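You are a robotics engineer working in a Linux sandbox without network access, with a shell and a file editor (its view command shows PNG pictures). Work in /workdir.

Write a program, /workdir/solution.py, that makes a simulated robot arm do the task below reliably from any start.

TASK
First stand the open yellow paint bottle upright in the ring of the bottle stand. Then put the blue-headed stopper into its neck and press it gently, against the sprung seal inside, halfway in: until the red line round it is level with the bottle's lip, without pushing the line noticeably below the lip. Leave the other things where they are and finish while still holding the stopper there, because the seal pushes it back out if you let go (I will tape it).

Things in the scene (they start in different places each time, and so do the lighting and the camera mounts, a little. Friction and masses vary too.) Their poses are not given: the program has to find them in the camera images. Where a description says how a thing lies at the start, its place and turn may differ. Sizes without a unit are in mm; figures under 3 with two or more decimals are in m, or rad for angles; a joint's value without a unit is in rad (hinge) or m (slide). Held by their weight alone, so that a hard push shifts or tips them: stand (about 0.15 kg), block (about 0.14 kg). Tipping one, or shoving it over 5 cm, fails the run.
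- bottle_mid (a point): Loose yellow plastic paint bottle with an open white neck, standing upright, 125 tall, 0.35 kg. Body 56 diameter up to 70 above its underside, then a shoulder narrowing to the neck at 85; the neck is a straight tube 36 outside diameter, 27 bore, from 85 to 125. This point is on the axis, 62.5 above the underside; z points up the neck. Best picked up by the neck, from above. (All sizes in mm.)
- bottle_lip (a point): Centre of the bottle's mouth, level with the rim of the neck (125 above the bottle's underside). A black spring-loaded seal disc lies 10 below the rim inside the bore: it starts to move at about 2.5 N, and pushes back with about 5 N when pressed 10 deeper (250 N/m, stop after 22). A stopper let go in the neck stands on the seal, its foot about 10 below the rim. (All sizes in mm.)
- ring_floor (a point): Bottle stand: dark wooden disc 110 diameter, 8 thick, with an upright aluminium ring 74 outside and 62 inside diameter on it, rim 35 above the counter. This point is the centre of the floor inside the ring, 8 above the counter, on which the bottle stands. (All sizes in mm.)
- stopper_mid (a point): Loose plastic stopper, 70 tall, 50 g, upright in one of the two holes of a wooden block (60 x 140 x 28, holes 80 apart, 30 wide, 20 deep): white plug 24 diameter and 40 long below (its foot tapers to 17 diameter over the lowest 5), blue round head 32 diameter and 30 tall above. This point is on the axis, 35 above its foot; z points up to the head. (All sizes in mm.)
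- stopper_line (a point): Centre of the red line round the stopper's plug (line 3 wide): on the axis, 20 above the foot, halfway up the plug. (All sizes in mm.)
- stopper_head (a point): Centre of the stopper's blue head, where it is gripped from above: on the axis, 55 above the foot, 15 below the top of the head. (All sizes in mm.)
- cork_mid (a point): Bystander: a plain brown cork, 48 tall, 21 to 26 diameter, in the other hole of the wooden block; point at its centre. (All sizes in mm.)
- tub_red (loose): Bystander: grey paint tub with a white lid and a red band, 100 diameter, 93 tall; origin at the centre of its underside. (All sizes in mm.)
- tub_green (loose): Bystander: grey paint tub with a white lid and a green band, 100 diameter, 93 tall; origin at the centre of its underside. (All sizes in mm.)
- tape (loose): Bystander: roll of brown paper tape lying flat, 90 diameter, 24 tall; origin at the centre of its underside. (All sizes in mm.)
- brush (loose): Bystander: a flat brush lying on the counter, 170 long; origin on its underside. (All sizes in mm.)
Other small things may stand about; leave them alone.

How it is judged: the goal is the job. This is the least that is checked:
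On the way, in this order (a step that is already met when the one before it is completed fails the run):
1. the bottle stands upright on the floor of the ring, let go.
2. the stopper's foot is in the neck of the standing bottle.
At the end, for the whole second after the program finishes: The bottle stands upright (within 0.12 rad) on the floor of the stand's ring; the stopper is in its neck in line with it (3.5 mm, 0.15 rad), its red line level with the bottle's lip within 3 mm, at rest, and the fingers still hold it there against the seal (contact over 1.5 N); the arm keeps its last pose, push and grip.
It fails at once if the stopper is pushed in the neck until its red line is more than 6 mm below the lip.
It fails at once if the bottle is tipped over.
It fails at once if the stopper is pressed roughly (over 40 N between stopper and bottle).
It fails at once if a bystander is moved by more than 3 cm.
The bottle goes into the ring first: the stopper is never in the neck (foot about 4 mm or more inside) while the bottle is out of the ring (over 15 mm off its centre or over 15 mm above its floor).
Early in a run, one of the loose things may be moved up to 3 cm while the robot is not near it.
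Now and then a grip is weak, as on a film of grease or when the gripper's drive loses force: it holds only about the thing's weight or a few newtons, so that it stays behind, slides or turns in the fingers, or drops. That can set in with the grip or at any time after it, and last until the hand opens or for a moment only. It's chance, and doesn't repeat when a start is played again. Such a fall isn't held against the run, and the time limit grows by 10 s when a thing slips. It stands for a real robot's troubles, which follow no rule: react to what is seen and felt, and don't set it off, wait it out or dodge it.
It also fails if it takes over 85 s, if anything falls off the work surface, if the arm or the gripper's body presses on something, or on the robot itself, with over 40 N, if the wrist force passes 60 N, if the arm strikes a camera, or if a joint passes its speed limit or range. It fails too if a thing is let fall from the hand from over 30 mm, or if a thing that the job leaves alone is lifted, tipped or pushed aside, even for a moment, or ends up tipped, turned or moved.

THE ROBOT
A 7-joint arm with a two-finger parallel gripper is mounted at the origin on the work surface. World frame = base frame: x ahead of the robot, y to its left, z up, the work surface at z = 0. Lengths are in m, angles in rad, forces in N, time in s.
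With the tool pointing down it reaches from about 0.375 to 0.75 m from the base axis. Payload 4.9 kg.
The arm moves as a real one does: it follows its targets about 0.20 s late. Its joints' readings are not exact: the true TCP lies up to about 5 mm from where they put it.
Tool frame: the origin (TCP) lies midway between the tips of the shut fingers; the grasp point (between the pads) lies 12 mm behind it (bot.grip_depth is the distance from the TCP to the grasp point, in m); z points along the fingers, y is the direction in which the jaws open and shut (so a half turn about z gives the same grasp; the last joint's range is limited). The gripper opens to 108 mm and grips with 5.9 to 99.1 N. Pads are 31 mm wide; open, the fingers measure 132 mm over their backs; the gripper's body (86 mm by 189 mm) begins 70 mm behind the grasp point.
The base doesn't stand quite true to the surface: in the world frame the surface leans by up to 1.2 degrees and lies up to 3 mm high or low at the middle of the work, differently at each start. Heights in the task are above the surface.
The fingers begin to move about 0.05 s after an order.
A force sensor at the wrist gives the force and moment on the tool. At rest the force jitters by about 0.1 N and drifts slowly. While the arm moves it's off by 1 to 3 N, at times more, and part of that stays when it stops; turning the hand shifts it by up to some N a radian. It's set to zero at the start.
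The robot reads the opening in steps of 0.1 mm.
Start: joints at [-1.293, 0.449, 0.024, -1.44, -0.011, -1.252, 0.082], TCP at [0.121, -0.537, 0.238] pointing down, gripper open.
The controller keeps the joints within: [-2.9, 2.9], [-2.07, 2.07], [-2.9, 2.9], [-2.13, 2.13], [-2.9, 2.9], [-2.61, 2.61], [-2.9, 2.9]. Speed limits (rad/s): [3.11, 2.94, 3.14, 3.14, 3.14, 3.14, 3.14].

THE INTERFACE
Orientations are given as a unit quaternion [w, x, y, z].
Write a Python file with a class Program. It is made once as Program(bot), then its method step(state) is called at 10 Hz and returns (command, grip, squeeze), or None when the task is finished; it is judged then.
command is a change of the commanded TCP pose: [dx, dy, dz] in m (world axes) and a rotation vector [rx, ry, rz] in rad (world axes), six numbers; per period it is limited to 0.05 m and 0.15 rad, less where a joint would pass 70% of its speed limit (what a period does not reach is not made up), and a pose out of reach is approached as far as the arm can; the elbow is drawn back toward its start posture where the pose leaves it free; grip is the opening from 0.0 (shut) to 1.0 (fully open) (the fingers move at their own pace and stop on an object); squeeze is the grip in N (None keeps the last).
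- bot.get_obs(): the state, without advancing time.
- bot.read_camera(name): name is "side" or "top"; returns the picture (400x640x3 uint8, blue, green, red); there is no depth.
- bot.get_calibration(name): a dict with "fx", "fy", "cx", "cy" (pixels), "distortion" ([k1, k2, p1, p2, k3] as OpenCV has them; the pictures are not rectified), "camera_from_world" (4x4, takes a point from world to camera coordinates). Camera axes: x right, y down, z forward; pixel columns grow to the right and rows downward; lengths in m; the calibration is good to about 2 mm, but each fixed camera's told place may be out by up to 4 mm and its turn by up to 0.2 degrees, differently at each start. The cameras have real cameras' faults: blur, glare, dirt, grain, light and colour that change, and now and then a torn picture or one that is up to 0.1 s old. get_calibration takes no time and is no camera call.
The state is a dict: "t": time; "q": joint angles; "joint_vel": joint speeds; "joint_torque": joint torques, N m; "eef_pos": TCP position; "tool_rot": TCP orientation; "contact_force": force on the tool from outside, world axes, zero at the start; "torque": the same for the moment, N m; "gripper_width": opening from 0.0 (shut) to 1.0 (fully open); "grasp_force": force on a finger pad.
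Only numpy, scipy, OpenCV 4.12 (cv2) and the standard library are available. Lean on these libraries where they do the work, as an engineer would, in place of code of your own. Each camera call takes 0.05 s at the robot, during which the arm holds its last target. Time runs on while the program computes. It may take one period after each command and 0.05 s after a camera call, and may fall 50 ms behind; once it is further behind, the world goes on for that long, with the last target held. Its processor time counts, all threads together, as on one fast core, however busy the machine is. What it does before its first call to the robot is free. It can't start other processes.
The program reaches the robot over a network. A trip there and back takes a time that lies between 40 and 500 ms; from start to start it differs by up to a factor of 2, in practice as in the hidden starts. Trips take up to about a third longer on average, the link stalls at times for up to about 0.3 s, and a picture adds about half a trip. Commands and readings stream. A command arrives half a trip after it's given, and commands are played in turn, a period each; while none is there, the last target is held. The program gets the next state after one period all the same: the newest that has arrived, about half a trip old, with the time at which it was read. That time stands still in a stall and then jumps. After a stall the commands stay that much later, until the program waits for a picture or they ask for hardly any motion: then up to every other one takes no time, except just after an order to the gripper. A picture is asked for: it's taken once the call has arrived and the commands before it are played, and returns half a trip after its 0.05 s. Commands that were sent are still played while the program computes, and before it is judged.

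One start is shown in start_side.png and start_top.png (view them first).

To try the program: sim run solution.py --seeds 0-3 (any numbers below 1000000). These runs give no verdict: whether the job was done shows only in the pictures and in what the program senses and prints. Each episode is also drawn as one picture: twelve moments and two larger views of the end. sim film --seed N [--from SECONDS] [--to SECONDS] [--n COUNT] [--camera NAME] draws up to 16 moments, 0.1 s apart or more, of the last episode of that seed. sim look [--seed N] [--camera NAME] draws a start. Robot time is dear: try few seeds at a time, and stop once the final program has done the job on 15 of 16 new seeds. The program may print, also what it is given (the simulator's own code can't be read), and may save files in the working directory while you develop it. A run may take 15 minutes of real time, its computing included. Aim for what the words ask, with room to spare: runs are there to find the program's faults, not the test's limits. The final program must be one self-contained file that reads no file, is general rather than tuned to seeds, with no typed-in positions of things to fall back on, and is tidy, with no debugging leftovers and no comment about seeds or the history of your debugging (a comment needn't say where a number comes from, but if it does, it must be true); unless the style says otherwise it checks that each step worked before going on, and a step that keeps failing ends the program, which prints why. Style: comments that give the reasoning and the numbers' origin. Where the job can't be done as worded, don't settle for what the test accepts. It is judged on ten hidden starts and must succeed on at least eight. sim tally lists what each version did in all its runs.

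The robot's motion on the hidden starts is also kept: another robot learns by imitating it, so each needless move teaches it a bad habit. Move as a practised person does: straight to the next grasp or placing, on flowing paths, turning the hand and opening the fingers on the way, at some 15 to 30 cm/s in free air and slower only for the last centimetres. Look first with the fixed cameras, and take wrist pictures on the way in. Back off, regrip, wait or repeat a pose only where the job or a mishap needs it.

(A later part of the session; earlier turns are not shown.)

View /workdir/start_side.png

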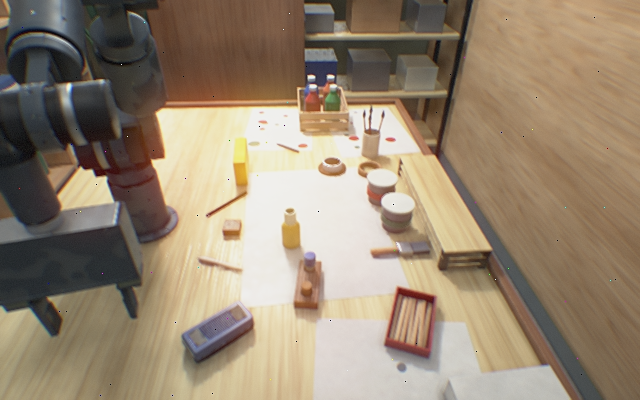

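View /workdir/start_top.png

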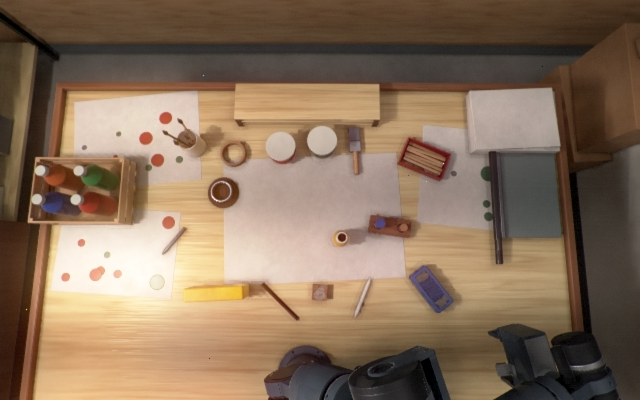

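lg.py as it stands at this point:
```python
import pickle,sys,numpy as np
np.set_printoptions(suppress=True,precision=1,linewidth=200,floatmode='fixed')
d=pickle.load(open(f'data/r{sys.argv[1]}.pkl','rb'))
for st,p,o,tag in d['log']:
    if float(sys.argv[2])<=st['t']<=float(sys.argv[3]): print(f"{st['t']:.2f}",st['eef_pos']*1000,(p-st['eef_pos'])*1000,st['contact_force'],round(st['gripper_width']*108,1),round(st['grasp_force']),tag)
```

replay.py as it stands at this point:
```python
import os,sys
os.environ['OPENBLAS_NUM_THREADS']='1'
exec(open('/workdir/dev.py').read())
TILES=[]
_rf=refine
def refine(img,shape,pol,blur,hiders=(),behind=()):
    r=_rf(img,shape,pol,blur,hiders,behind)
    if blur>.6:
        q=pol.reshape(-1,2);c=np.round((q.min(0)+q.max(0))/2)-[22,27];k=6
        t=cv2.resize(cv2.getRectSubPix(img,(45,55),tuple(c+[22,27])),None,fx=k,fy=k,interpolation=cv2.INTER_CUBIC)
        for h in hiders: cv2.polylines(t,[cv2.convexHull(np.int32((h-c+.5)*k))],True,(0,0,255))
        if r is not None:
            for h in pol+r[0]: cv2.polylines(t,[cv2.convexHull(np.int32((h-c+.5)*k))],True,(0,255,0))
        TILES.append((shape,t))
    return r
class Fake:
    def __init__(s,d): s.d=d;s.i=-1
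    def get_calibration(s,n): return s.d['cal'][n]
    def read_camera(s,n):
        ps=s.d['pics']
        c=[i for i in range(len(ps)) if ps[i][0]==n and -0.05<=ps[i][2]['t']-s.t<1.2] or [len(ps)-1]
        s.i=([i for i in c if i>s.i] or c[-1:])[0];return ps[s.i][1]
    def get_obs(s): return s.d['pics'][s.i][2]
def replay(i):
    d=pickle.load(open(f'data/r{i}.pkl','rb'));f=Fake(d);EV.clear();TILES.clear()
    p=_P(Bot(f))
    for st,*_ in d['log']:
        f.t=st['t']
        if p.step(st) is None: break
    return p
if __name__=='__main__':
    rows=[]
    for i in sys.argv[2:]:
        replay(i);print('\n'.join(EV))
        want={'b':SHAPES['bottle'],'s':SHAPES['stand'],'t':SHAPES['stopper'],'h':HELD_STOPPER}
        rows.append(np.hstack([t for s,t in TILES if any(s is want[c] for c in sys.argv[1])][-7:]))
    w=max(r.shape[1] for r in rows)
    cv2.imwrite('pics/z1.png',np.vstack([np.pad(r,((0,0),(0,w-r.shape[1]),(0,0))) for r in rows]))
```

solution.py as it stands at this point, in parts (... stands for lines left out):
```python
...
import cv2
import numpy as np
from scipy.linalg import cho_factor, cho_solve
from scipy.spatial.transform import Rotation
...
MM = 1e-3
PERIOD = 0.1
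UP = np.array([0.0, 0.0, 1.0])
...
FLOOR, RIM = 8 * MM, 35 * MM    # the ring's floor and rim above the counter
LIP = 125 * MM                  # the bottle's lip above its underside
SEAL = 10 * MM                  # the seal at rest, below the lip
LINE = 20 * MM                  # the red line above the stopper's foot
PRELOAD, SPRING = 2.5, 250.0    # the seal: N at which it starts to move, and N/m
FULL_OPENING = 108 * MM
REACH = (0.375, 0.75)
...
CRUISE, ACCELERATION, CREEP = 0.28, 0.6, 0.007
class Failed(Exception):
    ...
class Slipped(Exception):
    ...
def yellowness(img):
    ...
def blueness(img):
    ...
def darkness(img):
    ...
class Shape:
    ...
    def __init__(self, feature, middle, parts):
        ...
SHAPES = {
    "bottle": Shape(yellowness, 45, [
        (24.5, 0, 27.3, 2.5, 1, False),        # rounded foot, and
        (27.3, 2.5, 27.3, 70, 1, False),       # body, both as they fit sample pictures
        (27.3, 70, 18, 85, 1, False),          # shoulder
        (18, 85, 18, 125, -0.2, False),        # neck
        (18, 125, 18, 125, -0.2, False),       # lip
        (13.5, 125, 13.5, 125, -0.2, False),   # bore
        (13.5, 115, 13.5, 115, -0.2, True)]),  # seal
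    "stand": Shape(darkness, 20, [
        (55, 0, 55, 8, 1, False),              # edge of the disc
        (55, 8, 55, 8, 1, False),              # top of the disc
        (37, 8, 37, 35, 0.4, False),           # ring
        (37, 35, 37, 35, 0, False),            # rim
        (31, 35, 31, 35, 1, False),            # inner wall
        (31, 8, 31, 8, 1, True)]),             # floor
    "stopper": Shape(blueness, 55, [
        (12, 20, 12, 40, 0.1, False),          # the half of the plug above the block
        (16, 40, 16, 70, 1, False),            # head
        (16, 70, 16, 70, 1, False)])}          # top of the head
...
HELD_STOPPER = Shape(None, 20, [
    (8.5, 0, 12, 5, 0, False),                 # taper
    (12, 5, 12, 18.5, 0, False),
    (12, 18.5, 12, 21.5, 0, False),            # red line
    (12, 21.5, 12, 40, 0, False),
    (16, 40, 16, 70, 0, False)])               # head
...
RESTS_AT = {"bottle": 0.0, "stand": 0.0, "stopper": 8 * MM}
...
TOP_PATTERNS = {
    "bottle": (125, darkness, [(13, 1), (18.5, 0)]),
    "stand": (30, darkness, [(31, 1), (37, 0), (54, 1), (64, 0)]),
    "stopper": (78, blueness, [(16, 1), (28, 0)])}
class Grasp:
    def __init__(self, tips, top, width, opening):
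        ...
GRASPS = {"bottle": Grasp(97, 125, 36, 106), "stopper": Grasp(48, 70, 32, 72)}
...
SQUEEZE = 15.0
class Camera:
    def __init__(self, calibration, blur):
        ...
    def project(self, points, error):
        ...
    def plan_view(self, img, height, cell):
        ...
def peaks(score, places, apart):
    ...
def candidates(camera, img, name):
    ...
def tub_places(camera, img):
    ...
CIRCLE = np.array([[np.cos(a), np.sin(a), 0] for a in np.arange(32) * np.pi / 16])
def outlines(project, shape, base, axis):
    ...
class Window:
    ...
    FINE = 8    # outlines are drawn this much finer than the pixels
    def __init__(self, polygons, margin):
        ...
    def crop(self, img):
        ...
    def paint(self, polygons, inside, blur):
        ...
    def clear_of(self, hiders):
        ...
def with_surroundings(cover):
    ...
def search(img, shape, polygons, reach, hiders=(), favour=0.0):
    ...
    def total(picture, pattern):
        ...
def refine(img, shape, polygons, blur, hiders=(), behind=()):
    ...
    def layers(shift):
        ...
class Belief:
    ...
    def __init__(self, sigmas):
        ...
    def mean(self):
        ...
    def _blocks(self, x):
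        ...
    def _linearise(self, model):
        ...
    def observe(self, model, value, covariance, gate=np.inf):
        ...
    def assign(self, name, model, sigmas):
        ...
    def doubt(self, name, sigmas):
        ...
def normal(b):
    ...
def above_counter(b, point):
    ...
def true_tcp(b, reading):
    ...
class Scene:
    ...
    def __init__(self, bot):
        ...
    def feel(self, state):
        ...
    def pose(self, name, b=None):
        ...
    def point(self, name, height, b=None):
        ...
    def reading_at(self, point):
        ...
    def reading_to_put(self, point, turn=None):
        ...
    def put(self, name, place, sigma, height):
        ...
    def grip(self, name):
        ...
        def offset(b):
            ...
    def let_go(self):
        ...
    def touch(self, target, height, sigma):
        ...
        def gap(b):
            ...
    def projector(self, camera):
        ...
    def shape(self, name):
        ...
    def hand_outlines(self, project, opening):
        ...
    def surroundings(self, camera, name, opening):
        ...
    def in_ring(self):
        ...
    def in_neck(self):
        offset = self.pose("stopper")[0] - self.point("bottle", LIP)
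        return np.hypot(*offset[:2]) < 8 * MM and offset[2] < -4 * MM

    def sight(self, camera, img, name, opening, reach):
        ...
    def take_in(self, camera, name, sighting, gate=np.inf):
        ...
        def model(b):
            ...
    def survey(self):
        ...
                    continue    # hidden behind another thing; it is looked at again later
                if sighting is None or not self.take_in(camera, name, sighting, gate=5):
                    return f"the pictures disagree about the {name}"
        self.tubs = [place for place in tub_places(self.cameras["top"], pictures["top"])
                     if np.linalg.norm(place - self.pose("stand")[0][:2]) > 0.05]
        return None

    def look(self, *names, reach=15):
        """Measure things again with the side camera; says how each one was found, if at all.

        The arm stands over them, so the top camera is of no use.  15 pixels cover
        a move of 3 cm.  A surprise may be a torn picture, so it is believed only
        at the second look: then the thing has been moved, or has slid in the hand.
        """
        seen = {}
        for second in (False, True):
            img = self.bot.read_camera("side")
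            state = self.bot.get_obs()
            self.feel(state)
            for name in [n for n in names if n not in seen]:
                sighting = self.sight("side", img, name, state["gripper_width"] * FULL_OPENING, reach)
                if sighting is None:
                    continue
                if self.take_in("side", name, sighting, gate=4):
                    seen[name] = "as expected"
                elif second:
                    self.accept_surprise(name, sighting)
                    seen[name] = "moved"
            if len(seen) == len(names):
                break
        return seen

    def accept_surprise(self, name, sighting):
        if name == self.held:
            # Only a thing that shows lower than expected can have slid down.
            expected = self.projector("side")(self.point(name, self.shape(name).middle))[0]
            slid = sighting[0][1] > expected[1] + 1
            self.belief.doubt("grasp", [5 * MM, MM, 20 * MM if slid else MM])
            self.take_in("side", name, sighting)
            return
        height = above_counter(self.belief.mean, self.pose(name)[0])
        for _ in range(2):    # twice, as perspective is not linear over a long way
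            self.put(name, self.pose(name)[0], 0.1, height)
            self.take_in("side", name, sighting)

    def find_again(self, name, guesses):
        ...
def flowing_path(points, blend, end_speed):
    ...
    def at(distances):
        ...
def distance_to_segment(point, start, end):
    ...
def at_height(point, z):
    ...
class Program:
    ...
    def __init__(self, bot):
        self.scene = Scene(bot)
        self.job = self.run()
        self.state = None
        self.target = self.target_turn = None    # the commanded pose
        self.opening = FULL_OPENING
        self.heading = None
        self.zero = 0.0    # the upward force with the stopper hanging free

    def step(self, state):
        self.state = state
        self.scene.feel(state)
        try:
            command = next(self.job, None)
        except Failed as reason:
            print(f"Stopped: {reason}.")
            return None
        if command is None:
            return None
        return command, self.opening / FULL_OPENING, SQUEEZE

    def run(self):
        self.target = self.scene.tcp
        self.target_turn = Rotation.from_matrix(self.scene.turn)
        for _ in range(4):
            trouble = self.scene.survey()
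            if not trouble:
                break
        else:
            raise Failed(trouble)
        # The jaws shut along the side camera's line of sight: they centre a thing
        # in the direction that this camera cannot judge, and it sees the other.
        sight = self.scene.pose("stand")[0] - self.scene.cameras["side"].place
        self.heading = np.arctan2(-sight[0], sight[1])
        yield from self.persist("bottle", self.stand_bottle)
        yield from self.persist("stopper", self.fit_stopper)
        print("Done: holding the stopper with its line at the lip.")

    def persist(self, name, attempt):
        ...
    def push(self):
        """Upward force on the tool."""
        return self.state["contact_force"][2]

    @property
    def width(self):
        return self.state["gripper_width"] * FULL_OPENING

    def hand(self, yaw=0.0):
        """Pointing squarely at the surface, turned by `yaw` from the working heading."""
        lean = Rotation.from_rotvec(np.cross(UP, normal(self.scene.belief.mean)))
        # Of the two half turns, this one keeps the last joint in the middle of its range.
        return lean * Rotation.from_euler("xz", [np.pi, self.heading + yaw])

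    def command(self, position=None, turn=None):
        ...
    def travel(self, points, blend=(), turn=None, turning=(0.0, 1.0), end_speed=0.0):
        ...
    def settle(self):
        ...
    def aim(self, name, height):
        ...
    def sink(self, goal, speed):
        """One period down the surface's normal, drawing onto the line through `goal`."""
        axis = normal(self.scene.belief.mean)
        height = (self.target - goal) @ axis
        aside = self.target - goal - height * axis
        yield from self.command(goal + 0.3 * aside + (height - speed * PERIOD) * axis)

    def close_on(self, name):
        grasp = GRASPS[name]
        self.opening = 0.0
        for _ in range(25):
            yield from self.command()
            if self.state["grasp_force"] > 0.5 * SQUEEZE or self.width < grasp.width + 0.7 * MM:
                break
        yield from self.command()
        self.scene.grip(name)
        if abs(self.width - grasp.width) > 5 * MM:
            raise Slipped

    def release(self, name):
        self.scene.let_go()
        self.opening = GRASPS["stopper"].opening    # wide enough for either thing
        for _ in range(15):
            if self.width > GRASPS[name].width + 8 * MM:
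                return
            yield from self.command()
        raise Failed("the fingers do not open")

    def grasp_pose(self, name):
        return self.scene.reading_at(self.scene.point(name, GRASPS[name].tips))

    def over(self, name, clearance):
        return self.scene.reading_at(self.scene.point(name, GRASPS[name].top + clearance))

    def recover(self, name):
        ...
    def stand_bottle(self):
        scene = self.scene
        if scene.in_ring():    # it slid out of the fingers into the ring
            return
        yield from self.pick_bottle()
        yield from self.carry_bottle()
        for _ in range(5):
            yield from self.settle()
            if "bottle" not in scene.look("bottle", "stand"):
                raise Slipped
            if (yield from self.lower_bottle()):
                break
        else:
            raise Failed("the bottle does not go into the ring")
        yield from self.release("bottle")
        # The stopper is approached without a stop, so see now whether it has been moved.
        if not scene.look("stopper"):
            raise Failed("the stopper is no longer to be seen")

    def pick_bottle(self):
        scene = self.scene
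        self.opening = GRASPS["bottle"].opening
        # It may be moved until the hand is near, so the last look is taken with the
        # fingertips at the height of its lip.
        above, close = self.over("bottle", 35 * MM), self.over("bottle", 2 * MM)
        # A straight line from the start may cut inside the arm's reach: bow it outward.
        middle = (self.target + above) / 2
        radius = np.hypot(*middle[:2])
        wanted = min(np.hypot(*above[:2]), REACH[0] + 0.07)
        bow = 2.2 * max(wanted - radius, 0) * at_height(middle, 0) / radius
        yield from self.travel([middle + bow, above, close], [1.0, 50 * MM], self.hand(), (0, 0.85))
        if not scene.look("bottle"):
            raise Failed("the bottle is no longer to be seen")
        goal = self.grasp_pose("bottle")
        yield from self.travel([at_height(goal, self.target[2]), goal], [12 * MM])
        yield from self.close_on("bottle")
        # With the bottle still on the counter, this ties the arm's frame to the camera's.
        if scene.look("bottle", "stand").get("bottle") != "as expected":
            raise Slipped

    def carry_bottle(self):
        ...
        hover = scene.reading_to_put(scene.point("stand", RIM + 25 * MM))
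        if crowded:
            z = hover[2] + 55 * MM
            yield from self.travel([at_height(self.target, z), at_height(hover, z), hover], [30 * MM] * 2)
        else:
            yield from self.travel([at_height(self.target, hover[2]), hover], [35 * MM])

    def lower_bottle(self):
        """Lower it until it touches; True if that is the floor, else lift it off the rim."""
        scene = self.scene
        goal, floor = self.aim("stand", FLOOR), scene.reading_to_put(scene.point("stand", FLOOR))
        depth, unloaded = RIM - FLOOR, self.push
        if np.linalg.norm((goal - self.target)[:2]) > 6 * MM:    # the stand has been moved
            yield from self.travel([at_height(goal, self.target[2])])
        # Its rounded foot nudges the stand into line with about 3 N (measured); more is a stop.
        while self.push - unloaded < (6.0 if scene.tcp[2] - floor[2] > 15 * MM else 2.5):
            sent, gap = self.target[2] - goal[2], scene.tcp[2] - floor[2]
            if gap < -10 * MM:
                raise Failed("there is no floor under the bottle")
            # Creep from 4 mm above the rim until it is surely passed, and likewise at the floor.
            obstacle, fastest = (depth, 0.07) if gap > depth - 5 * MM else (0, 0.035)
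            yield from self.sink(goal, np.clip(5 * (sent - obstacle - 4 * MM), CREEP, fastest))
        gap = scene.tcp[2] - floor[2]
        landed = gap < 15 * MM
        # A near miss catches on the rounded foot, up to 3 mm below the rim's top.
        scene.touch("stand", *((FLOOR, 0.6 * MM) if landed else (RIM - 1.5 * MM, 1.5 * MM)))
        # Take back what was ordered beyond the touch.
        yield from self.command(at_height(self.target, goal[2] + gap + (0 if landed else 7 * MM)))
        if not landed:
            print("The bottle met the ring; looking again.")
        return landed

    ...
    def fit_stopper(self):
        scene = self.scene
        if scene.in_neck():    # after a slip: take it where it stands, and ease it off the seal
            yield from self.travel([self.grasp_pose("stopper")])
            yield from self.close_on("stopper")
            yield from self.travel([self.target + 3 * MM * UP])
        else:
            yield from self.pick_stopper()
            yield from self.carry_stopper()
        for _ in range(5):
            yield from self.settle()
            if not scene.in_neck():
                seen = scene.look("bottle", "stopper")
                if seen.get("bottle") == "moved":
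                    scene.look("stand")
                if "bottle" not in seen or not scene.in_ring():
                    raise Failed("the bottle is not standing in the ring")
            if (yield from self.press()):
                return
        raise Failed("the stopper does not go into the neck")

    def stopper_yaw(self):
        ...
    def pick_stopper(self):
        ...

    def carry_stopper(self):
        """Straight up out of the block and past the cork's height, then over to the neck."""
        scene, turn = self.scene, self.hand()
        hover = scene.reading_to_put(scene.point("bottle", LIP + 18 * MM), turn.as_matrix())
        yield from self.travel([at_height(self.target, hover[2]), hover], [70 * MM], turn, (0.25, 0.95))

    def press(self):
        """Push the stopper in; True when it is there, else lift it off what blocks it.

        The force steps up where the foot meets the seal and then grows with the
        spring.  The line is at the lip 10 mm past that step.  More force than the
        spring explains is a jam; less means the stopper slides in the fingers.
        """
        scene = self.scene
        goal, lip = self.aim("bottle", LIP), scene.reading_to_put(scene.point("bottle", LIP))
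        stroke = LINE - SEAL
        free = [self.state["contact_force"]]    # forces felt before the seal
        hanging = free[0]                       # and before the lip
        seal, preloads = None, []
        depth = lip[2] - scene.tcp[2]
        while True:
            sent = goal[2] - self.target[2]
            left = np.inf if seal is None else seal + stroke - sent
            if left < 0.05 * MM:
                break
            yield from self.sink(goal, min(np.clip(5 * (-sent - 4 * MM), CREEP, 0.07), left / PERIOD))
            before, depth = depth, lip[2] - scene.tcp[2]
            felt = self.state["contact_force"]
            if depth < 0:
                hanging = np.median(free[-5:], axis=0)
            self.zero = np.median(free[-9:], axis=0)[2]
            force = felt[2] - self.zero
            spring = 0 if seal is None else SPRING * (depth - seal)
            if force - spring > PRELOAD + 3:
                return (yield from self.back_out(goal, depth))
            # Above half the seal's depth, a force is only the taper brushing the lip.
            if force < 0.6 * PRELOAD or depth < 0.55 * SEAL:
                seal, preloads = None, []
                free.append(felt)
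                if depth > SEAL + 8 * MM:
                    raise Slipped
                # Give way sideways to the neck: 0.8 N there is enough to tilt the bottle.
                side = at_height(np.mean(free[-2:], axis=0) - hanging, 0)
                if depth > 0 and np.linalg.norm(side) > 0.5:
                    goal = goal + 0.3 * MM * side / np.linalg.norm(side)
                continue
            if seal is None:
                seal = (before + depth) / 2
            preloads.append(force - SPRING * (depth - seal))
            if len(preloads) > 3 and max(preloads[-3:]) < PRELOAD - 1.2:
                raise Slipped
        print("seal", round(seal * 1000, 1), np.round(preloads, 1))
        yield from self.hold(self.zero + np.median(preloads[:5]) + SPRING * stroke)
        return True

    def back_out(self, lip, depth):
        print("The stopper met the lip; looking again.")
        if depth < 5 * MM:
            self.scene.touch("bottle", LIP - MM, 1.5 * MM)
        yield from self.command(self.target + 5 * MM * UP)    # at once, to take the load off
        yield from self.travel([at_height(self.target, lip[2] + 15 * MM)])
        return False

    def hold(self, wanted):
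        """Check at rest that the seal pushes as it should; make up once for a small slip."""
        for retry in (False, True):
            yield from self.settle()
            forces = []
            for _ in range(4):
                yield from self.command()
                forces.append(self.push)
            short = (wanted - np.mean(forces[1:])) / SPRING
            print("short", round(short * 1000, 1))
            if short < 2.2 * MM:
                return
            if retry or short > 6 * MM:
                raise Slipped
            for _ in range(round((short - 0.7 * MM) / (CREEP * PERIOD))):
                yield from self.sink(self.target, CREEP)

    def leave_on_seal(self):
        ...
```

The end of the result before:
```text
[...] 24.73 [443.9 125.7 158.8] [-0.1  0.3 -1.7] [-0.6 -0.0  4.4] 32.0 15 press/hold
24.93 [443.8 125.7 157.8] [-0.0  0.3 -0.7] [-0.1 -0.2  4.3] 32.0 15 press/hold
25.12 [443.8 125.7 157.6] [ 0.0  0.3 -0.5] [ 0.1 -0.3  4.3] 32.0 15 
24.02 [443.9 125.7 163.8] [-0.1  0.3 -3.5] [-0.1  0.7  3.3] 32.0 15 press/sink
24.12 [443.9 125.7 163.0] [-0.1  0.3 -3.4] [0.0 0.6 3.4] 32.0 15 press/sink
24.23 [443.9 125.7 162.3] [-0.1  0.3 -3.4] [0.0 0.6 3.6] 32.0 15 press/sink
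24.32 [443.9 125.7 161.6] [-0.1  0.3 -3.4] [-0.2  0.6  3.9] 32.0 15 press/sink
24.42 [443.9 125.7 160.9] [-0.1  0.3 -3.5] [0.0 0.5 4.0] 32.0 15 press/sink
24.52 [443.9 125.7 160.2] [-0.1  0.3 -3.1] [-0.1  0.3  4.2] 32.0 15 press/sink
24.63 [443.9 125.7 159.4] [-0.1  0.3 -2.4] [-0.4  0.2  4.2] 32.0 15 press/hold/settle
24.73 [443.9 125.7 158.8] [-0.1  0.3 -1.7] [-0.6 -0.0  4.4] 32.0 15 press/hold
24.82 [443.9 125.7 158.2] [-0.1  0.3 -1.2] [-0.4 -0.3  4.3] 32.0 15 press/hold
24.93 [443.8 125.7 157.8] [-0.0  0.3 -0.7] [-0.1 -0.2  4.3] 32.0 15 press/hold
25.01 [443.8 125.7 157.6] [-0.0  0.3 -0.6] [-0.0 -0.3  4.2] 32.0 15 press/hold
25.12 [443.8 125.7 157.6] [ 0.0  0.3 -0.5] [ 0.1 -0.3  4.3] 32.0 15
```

```bash
cd /workdir; cp old/r15544012.pkl data/; python3 lg.py 15544012 5.6 9 | cut -c1-110; rm data/r15544012.pkl; python3 replay.py h 16092286 16092296 16093180 16093249 16123466 16125826 16127101 16127136 | grep -E "stopper inn" | tail -40 | awk '$1>17'; python3 - <<'E'
import cv2,numpy as np
a=cv2.imread('pics/z1.png');t=[a[i*330:(i+1)*330,:270] for i in range(8)]
import glob
f=[cv2.imread(f'pics/film_35_{s}.png')[675:,600:] for s in(1,9,10,11,12,13,14,15)]
o=[]
for im in f:
    b,g,r=cv2.split(np.log(im.astype(np.float32)+30));y=cv2.blur(1.5*g-.5*r-1.15*b,(15,15));y[:,:225]=-9;y[:,360:]=-9;y[:150]=-9;y[330:]=-9
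    v,u=np.unravel_index(y.argmax(),y.shape);o.append(cv2.resize(im[v-45:v+21,u-27:u+27],None,fx=5,fy=5,interpolation=cv2.INTER_CUBIC))
cv2.imwrite('pics/z1.png',np.vstack([np.hstack(t[:4]),np.hstack(t[4:]),np.hstack(o[:4]),np.hstack(o[4:])]))
E
```

View /workdir/pics/z1.png

```text
5.67 [436.1 295.8 113.3] [  0.1  -0.1 -17.6] [-0.3 -0.2 -0.1] 76.0 0 pick_bottle/close_on
5.78 [435.7 295.5 103.7] [ 0.4  0.1 -8.0] [ 0.1 -0.5 -0.9] 76.0 0 pick_bottle/close_on
5.88 [435.8 295.5  98.7] [ 0.4  0.1 -3.0] [-0.5  0.3 -1.1] 68.8 0 pick_bottle/close_on
5.97 [435.9 295.5  97.0] [ 0.3  0.2 -1.3] [-0.1  0.1 -0.5] 57.3 0 pick_bottle/close_on
6.08 [435.7 295.2  96.3] [ 0.5  0.4 -0.6] [-0.7  0.7  0.2] 43.1 1 pick_bottle/close_on
6.17 [436.0 295.6  96.2] [ 0.2  0.0 -0.5] [-0.5  0.9  1.8] 36.7 15 pick_bottle/close_on
6.27 [436.2 295.7  96.2] [-0.0 -0.1  2.6] [-0.6  0.9  2.4] 36.7 15 carry_bottle/travel
6.59 [436.2 295.6  95.8] [-0.0  0.0 10.9] [-0.3 -0.0  1.3] 34.7 15 carry_bottle/travel
6.69 [436.0 295.7  95.9] [ 0.1 -0.0 24.5] [-0.2  0.4 -1.5] 34.7 15 carry_bottle/travel
6.78 [435.7 295.4  97.1] [ 0.8 -2.6 40.5] [ 0.1  0.7 -2.3] 34.7 15 carry_bottle/travel
6.89 [435.6 295.4 103.1] [  2.0 -11.2  46.2] [-0.1  0.6 -3.2] 34.7 15 carry_bottle/travel
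6.99 [435.8 295.1 114.3] [  3.8 -25.9  40.8] [ 0.6  0.6 -2.8] 34.6 15 carry_bottle/travel
7.09 [436.4 293.7 128.8] [  3.1 -24.5  28.6] [ 0.6  0.7 -0.1] 23.3 0 travel
7.19 [437.4 287.9 141.8] [  2.1 -18.3  22.3] [-0.3  0.5 -0.0] 3.6 0 travel
7.29 [439.1 277.6 150.7] [ 0.1 -4.9 21.3] [-0.4 -1.1  0.0] 8.8 0 travel
7.32 [439.5 275.4 152.2] [-0.8  2.9 24.4] [-0.2 -1.0  0.2] 11.7 0 travel
7.49 [439.5 269.8 160.8] [-1.4 17.1 17.8] [ 0.2 -0.8 -0.7] 34.3 0 travel
7.59 [439.5 271.7 167.3] [-2.1 21.9 11.3] [-0.1 -0.6 -0.3] 47.6 0 travel
7.68 [439.3 275.9 172.7] [-2.0 20.1  5.9] [-0.6 -0.7 -0.0] 59.7 0 travel
7.79 [438.7 283.3 177.1] [-1.4 12.6  1.6] [-0.7 -0.7  0.2] 72.9 0 settle
7.89 [437.8 289.9 178.4] [-0.6  6.0  0.2] [-0.5 -0.2  0.4] 75.6 0 settle
7.99 [437.1 293.8 178.3] [0.1 2.1 0.3] [-0.8  0.3 -0.4] 75.9 0 settle
8.09 [437.0 295.1 178.3] [0.2 0.8 0.3] [-0.3 -0.1 -0.2] 76.0 0 settle
8.19 [437.2 295.4 178.5] [ 0.0  0.1 -1.7] [-0.3 -0.6 -0.5] 76.0 0 pick_bottle/travel
8.43 [437.3 295.6 178.7] [-0.4 -1.6 -7.5] [-0.2 -0.4 -0.4] 76.0 0 pick_bottle/travel
8.53 [437.1 295.7 178.5] [ -0.4  -3.0 -13.0] [-0.3 -0.3 -0.6] 76.0 0 pick_bottle/travel
8.62 [437.6 295.8 177.5] [ -1.0  -3.6 -13.8] [-0.0  0.2  0.0] 76.0 0 pick_bottle/travel
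8.72 [437.4 294.7 173.6] [ -0.6  -2.6 -12.8] [ 0.1  0.1 -0.5] 76.0 0 pick_bottle/travel
8.97 [436.5 292.3 164.7] [  0.5  -0.4 -12.1] [ 0.3 -0.2 -0.5] 76.0 0 pick_bottle/travel
21.1 side stopper inn [-0.55 -0.59] sd [0.17 0.46] 
20.1 side stopper inn [ 0.15 -0.24] sd [0.18 0.47] 
20.8 side stopper inn [-0.   -0.39] sd [0.18 0.45] 
20.2 side stopper inn [-0.21 -0.66] sd [0.24 0.5 ] 
19.3 side stopper inn [ 0.32 -0.59] sd [0.24 0.47] 
19.2 side stopper inn [ 0.12 -0.4 ] sd [0.18 0.48] 
18.6 side stopper inn [-0.09  0.11] sd [0.25 0.5 ] 
20.7 side stopper inn [-0.21  0.98] sd [0.2  0.52]
```

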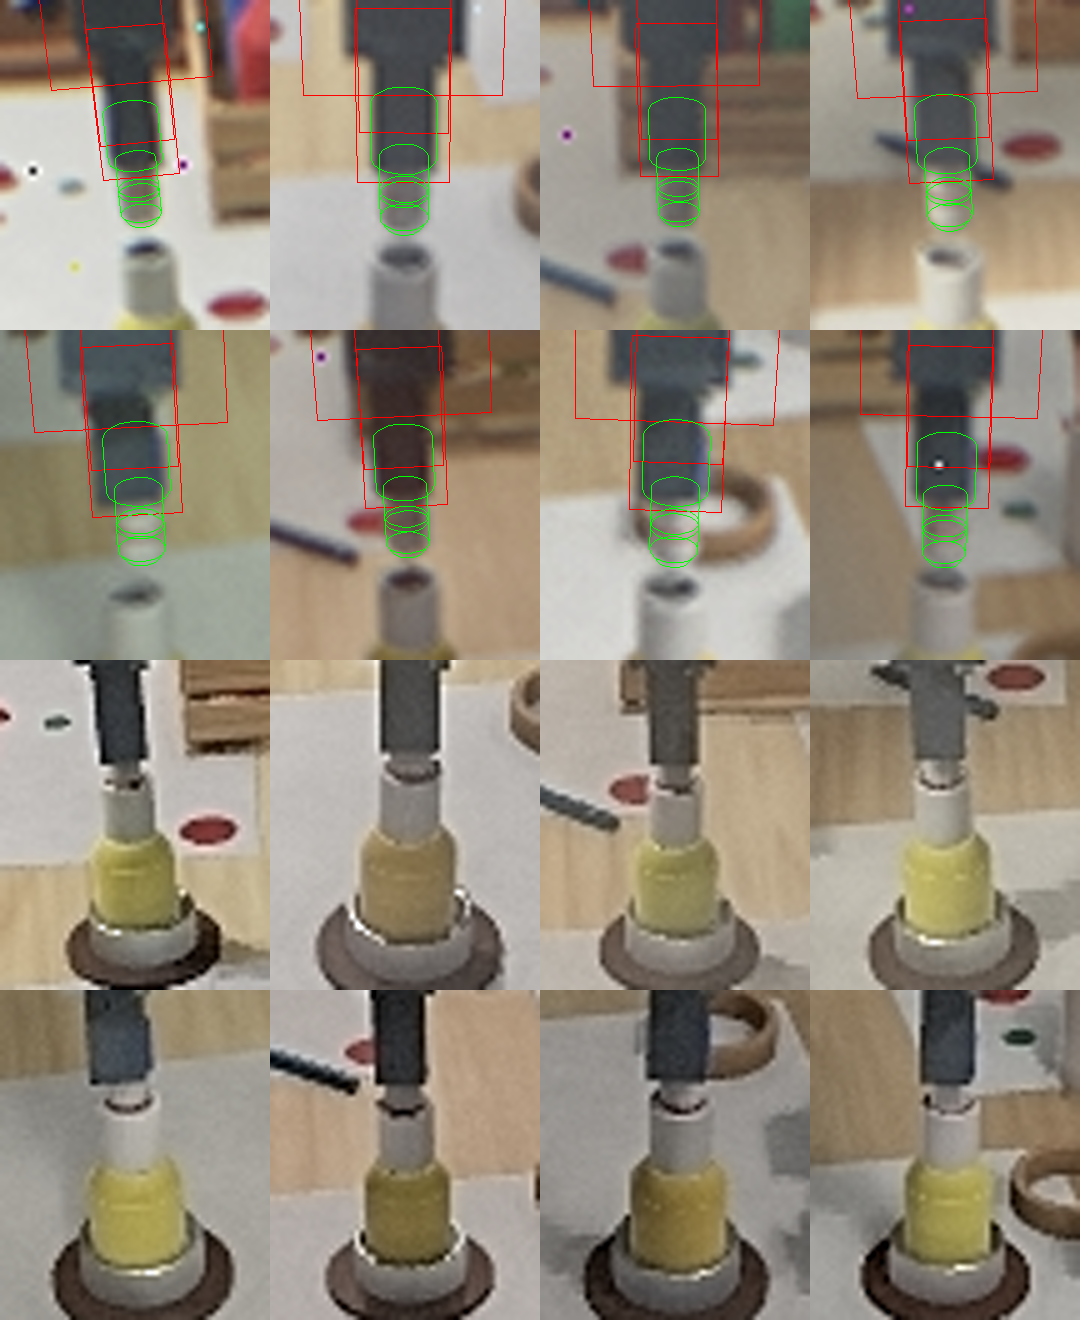

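```bash
cd /workdir; python3 - <<'E'
exec(open('ed.py').read())
rep("""        self.state = state
        self.scene.feel(state)
""","""        self.stalled = self.state is not None and state["t"] <= self.state["t"]
        self.state = state
        self.scene.feel(state)
""")
rep("        self.state = None\n","        self.state, self.stalled = None, False\n")
rep("""        axis = normal(self.scene.belief.mean)
        height =""","""        if self.stalled:    # never feel the way on stale readings
            speed = 0.0
        axis = normal(self.scene.belief.mean)
        height =""")
between("    def close_on(","    def release(",'''    def close_on(self, name):
        """Shut the fingers as the arm arrives, timed to touch when it has stopped."""
        grasp = GRASPS[name]
        for _ in range(8):
            if np.linalg.norm(self.scene.tcp - self.target) < 0.35 * (grasp.opening - grasp.width):
                break
            yield from self.command()
        for _ in range(3):
            self.opening = 0.0
            for _ in range(15):
                yield from self.command()
                if self.gripping or self.width < grasp.width - 5 * MM:
                    break
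            yield from self.command()
            if abs(self.width - grasp.width) > 5 * MM:
                raise Slipped
            if self.gripping:
                return self.scene.grip(name)
            print(f"The grip on the {name} is weak; closing again.")
            yield from self.release(name)
        raise Failed("the fingers do not grip")

''')
rep("""    def hand(self""","""    @property
    def gripping(self):
        return self.state["grasp_force"] > SQUEEZE / 2

    def hand(self""")
rep("""        self.opening = GRASPS["stopper"].opening    # wide enough for either thing
""","""        self.opening = GRASPS["stopper"].opening    # clears the bottle's neck as well
""")
between("        # The stopper is approached without","    def pick_bottle","\n")
rep("""        yield from self.persist("stopper",""","""        # The stopper is approached without a stop, so see now whether it has been moved.
        if not self.scene.look("stopper"):
            raise Failed("the stopper is no longer to be seen")
        yield from self.persist("stopper",""")
rep("landed = gap < 15 * MM","landed = gap < 19 * MM    # higher than the floor if it has slid down in the fingers")
rep("(0 if landed else 7 * MM)","(MM if landed else 8 * MM)")
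rep('''            yield from self.travel([self.grasp_pose("stopper")])
''','''            yield from self.travel([self.grasp_pose("stopper")], turn=self.hand())
''')
rep("self.target + 3 * MM * UP","self.target + 4 * MM * UP")
rep("offset[2] < -4 * MM","offset[2] < -3 * MM")
rep("LIP + 18 * MM), turn","LIP + 20 * MM), turn")
between("        seen = {}\n","    def accept_surprise",'''        seen = {}
        for second in (False, True):
            img = self.bot.read_camera("side")
            state = self.bot.get_obs()
            self.feel(state)
            surprised = False
            for name in [n for n in names if n not in seen]:
                sighting = self.sight("side", img, name, state["gripper_width"] * FULL_OPENING, 15)
                if sighting is None:
                    continue
                if self.take_in("side", name, sighting, gate=4):
                    seen[name] = "as expected"
                elif second:
                    self.accept_surprise(name, sighting)
                    seen[name] = "moved"
                else:
                    surprised = True
            if names[0] in seen and not surprised:
                break
        return seen

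''')
rep("def look(self, *names, reach=15):","def look(self, *names):")
rep("then the thing has been moved, or has slid in the hand.\n","then the thing has been moved, or has slid in the hand.\n        All but the first thing named may well be hidden.\n")
between("    def press(self)","    def back_out",'''    def press(self):
        """Push the stopper in; True when it is there, else lift it off what blocks it.

        The force steps up where the foot meets the seal and then grows with the
        spring.  The line is at the lip 10 mm past that step, wherever the stopper
        sits in the fingers.  Much more force than the spring explains is a jam;
        less means that the stopper slides.
        """
        scene = self.scene
        goal, lip = self.aim("bottle", LIP), scene.reading_to_put(scene.point("bottle", LIP))
        stroke = LINE - SEAL
        free = [self.state["contact_force"]]    # forces felt before the seal
        hanging = free[0]                       # the force before the lip
        seal, preloads = None, []               # depth of the step; forces less the spring's
        depth = lip[2] - scene.tcp[2]
        while True:
            sent = goal[2] - self.target[2]
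            left = np.inf if seal is None else seal + stroke - sent
            if left < 0.05 * MM:
                break
            # At 20 mm/s the orders are less than a stroke ahead of what is felt.
            speed = np.clip(5 * (-sent - 2 * MM), CREEP, 0.02)
            yield from self.sink(goal, min(speed, left / PERIOD))
            before, depth = depth, lip[2] - scene.tcp[2]
            felt = self.state["contact_force"]
            if depth < 0:
                hanging = np.median(free[-5:], axis=0)
            self.zero = np.median(free[-9:], axis=0)[2]
            force = felt[2] - self.zero
            if force < 0.6 * PRELOAD:    # nothing yet, or it was only the taper brushing the lip
                seal, preloads = None, []
                free.append(felt)
                if depth > SEAL + 8 * MM:
                    raise Slipped
                # Give way sideways to the neck: 0.8 N there is enough to tilt the bottle.
                side = at_height(np.mean(free[-2:], axis=0) - hanging, 0)
                if depth > 0 and np.linalg.norm(side) > 0.5:
                    goal = goal + 0.3 * MM * side / np.linalg.norm(side)
                continue
            if seal is None:
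                seal = (before + depth) / 2
            preloads.append(force - SPRING * (depth - seal))
            if preloads[-1] > PRELOAD + 2.5:
                yield from self.back_out(goal, depth)
                return False
            if depth - seal > stroke / 2 and max(preloads[-3:]) < PRELOAD - 1.2:
                raise Slipped
        yield from self.hold(self.zero + np.median(preloads[:5]) + SPRING * stroke)
        return True

''')
rep("""lip[2] + 15 * MM)])
        return False
""","""lip[2] + 15 * MM)])
""")
rep("""            print("short", round(short * 1000, 1))
""","")
rep("""        print("Done: holding the stopper with its line at the lip.")""","""        print(f"Done: holding the stopper with its line at the lip, at {self.push - self.zero:.1f} N.")""")
rep("""            if short < 2.2 * MM:""","""            if short < 2.2 * MM:    # measured: this scatters by 1 mm without any slip""")
save()
E
rm -f truth; cat > inj.py <<'E'
exec(open('/workdir/dev.py').read())
_D=Program
MODE=open('/workdir/mode').read().split()
class Program(_D):
    done=set();n=0
    def once(s,k):
        if k in MODE and k not in s.done: s.done.add(k);print('INJECT',k,round(s.state['t'],1));return True
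    def aim(s,name,h):
        g=super().aim(name,h)
        if s.once('miss_'+name): s.scene.belief.x[s.scene.belief.slices['grasp']][0]+=.008;g=super().aim(name,h)
        return g
    def step(s,st):
        r=super().step(st)
        if r is None: return r
        tag=s.log[-1][3];sc=s.scene;w=st['gripper_width']*108
        if 'lower_bottle' in tag and sc.held and (sc.pose('bottle')[0]-sc.pose('stand')[0])[2]<.03 and s.once('ringdrop'): s.n=4;s.w=w+5
        if 'carry_bottle' in tag and sc.held and np.linalg.norm((sc.pose('bottle')[0]-sc.belief.mean['bottle'])[:2])>.03 and s.once('carrydrop'): s.n=3;s.w=w+5
        if 'close_on' in tag and 'stopper' in tag and w<34 and s.once('behind'): s.n=-3;s.w=w+3
        if 'press' in tag and s.push-s.zero>3.2 and s.once('pressslip'): s.n=2;s.w=w+.6
        if s.n<0:
            s.n+=1
            if s.n==0: s.n=8
        elif s.n>0: s.n-=1;r=(r[0],s.w/108,r[2])
        return r
E
echo "ringdrop pressslip" > mode; sim run inj.py --seeds 16-17 | grep -v drawn;  echo "miss_stand miss_bottle behind" > mode; sim run inj.py --seeds 18-19 | grep -v drawn; echo "carrydrop" > mode; sim run inj.py --seeds 20-21 | grep -v drawn
```

```text
seed 16: ran (25.37 s, 0.33 s of it while the program computed)
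  peaks (forces smoothed over 0.04 s; joint_speed as a share of its limit): {'wrist_N': 18.6, 'joint_speed': 0.23}
  printed:
    INJECT ringdrop 10.6
    INJECT pressslip 21.9
    Done: holding the stopper with its line at the lip, at 4.8 N.
    id 16339014 surface [ 0.23 -5.53 -8.18]
    touch stand 0.008 [ 0.38  0.59 14.34]
seed 17: ran (29.12 s, 0.42 s of it while the program computed)
  peaks (forces smoothed over 0.04 s; joint_speed as a share of its limit): {'wrist_N': 13.38, 'joint_speed': 0.17}
  printed:
    INJECT ringdrop 11.5
    INJECT pressslip 22.1
    The stopper slipped; taking it again.
    Done: holding the stopper with its line at the lip, at 4.8 N.
    id 16339001 surface [-0.12  5.55 14.98]
    touch stand 0.008 [ 0.09 -1.03 12.67]
2 run
seed 18: ran (38.04 s, 0.29 s of it while the program computed)
  peaks (forces smoothed over 0.04 s; joint_speed as a share of its limit): {'wrist_N': 16.13, 'joint_speed': 0.18}
  printed:
    INJECT miss_stand 8.9
    The bottle met the ring; looking again.
    INJECT behind 20.0
    The stopper slipped; taking it again.
    INJECT miss_bottle 28.2
    The stopper met the lip; looking again.
    Done: holding the stopper with its line at the lip, at 4.5 N.
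    id 16383033 surface [ 0.84 16.47  7.88]
    touch stand 0.0335 [0.48 0.02 4.04]
    touch stand 0.008 [ 0.31 -0.21  0.5 ]
    touch bottle 0.124 [ 0.41  0.63 -1.41]
seed 19: ran (35.72 s, 0.33 s of it while the program computed)
  peaks (forces smoothed over 0.04 s; joint_speed as a share of its limit): {'wrist_N': 19.18, 'joint_speed': 0.18}
  printed:
    INJECT miss_stand 8.5
    The bottle met the ring; looking again.
    INJECT behind 19.2
    The stopper slipped; taking it again.
    INJECT miss_bottle 26.5
    The stopper met the lip; looking again.
    Done: holding the stopper with its line at the lip, at 4.7 N.
    id 16383087 surface [-0.19 12.87 11.03]
    touch stand 0.0335 [0.52 0.02 2.41]
    touch stand 0.008 [ 0.68 -0.3   0.14]
    touch bottle 0.124 [0.47 0.64 0.27]
2 run
seed 20: ran (31.49 s, 0.29 s of it while the program computed)
  peaks (forces smoothed over 0.04 s; joint_speed as a share of its limit): {'wrist_N': 15.59, 'joint_speed': 0.2}
  printed:
    INJECT carrydrop 7.2
    The bottle slipped; taking it again.
    Done: holding the stopper with its line at the lip, at 5.1 N.
    id 16427875 surface [ -0.41   8.23 -15.45]
    touch stand 0.008 [ 0.15 -1.01  0.18]
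seed 21: ran (11.05 s, 0.42 s of it while the program computed)
  peaks (forces smoothed over 0.04 s; joint_speed as a share of its limit): {'wrist_N': 4.62, 'joint_speed': 0.19}
  printed:
    INJECT carrydrop 7.1
    The bottle slipped; taking it again.
    Stopped: the bottle fell and is not standing where it can be taken.
    id 16427916 surface [ -0.58 -10.43   0.31]
    9.7 side bottle UNSEEN
2 run
```

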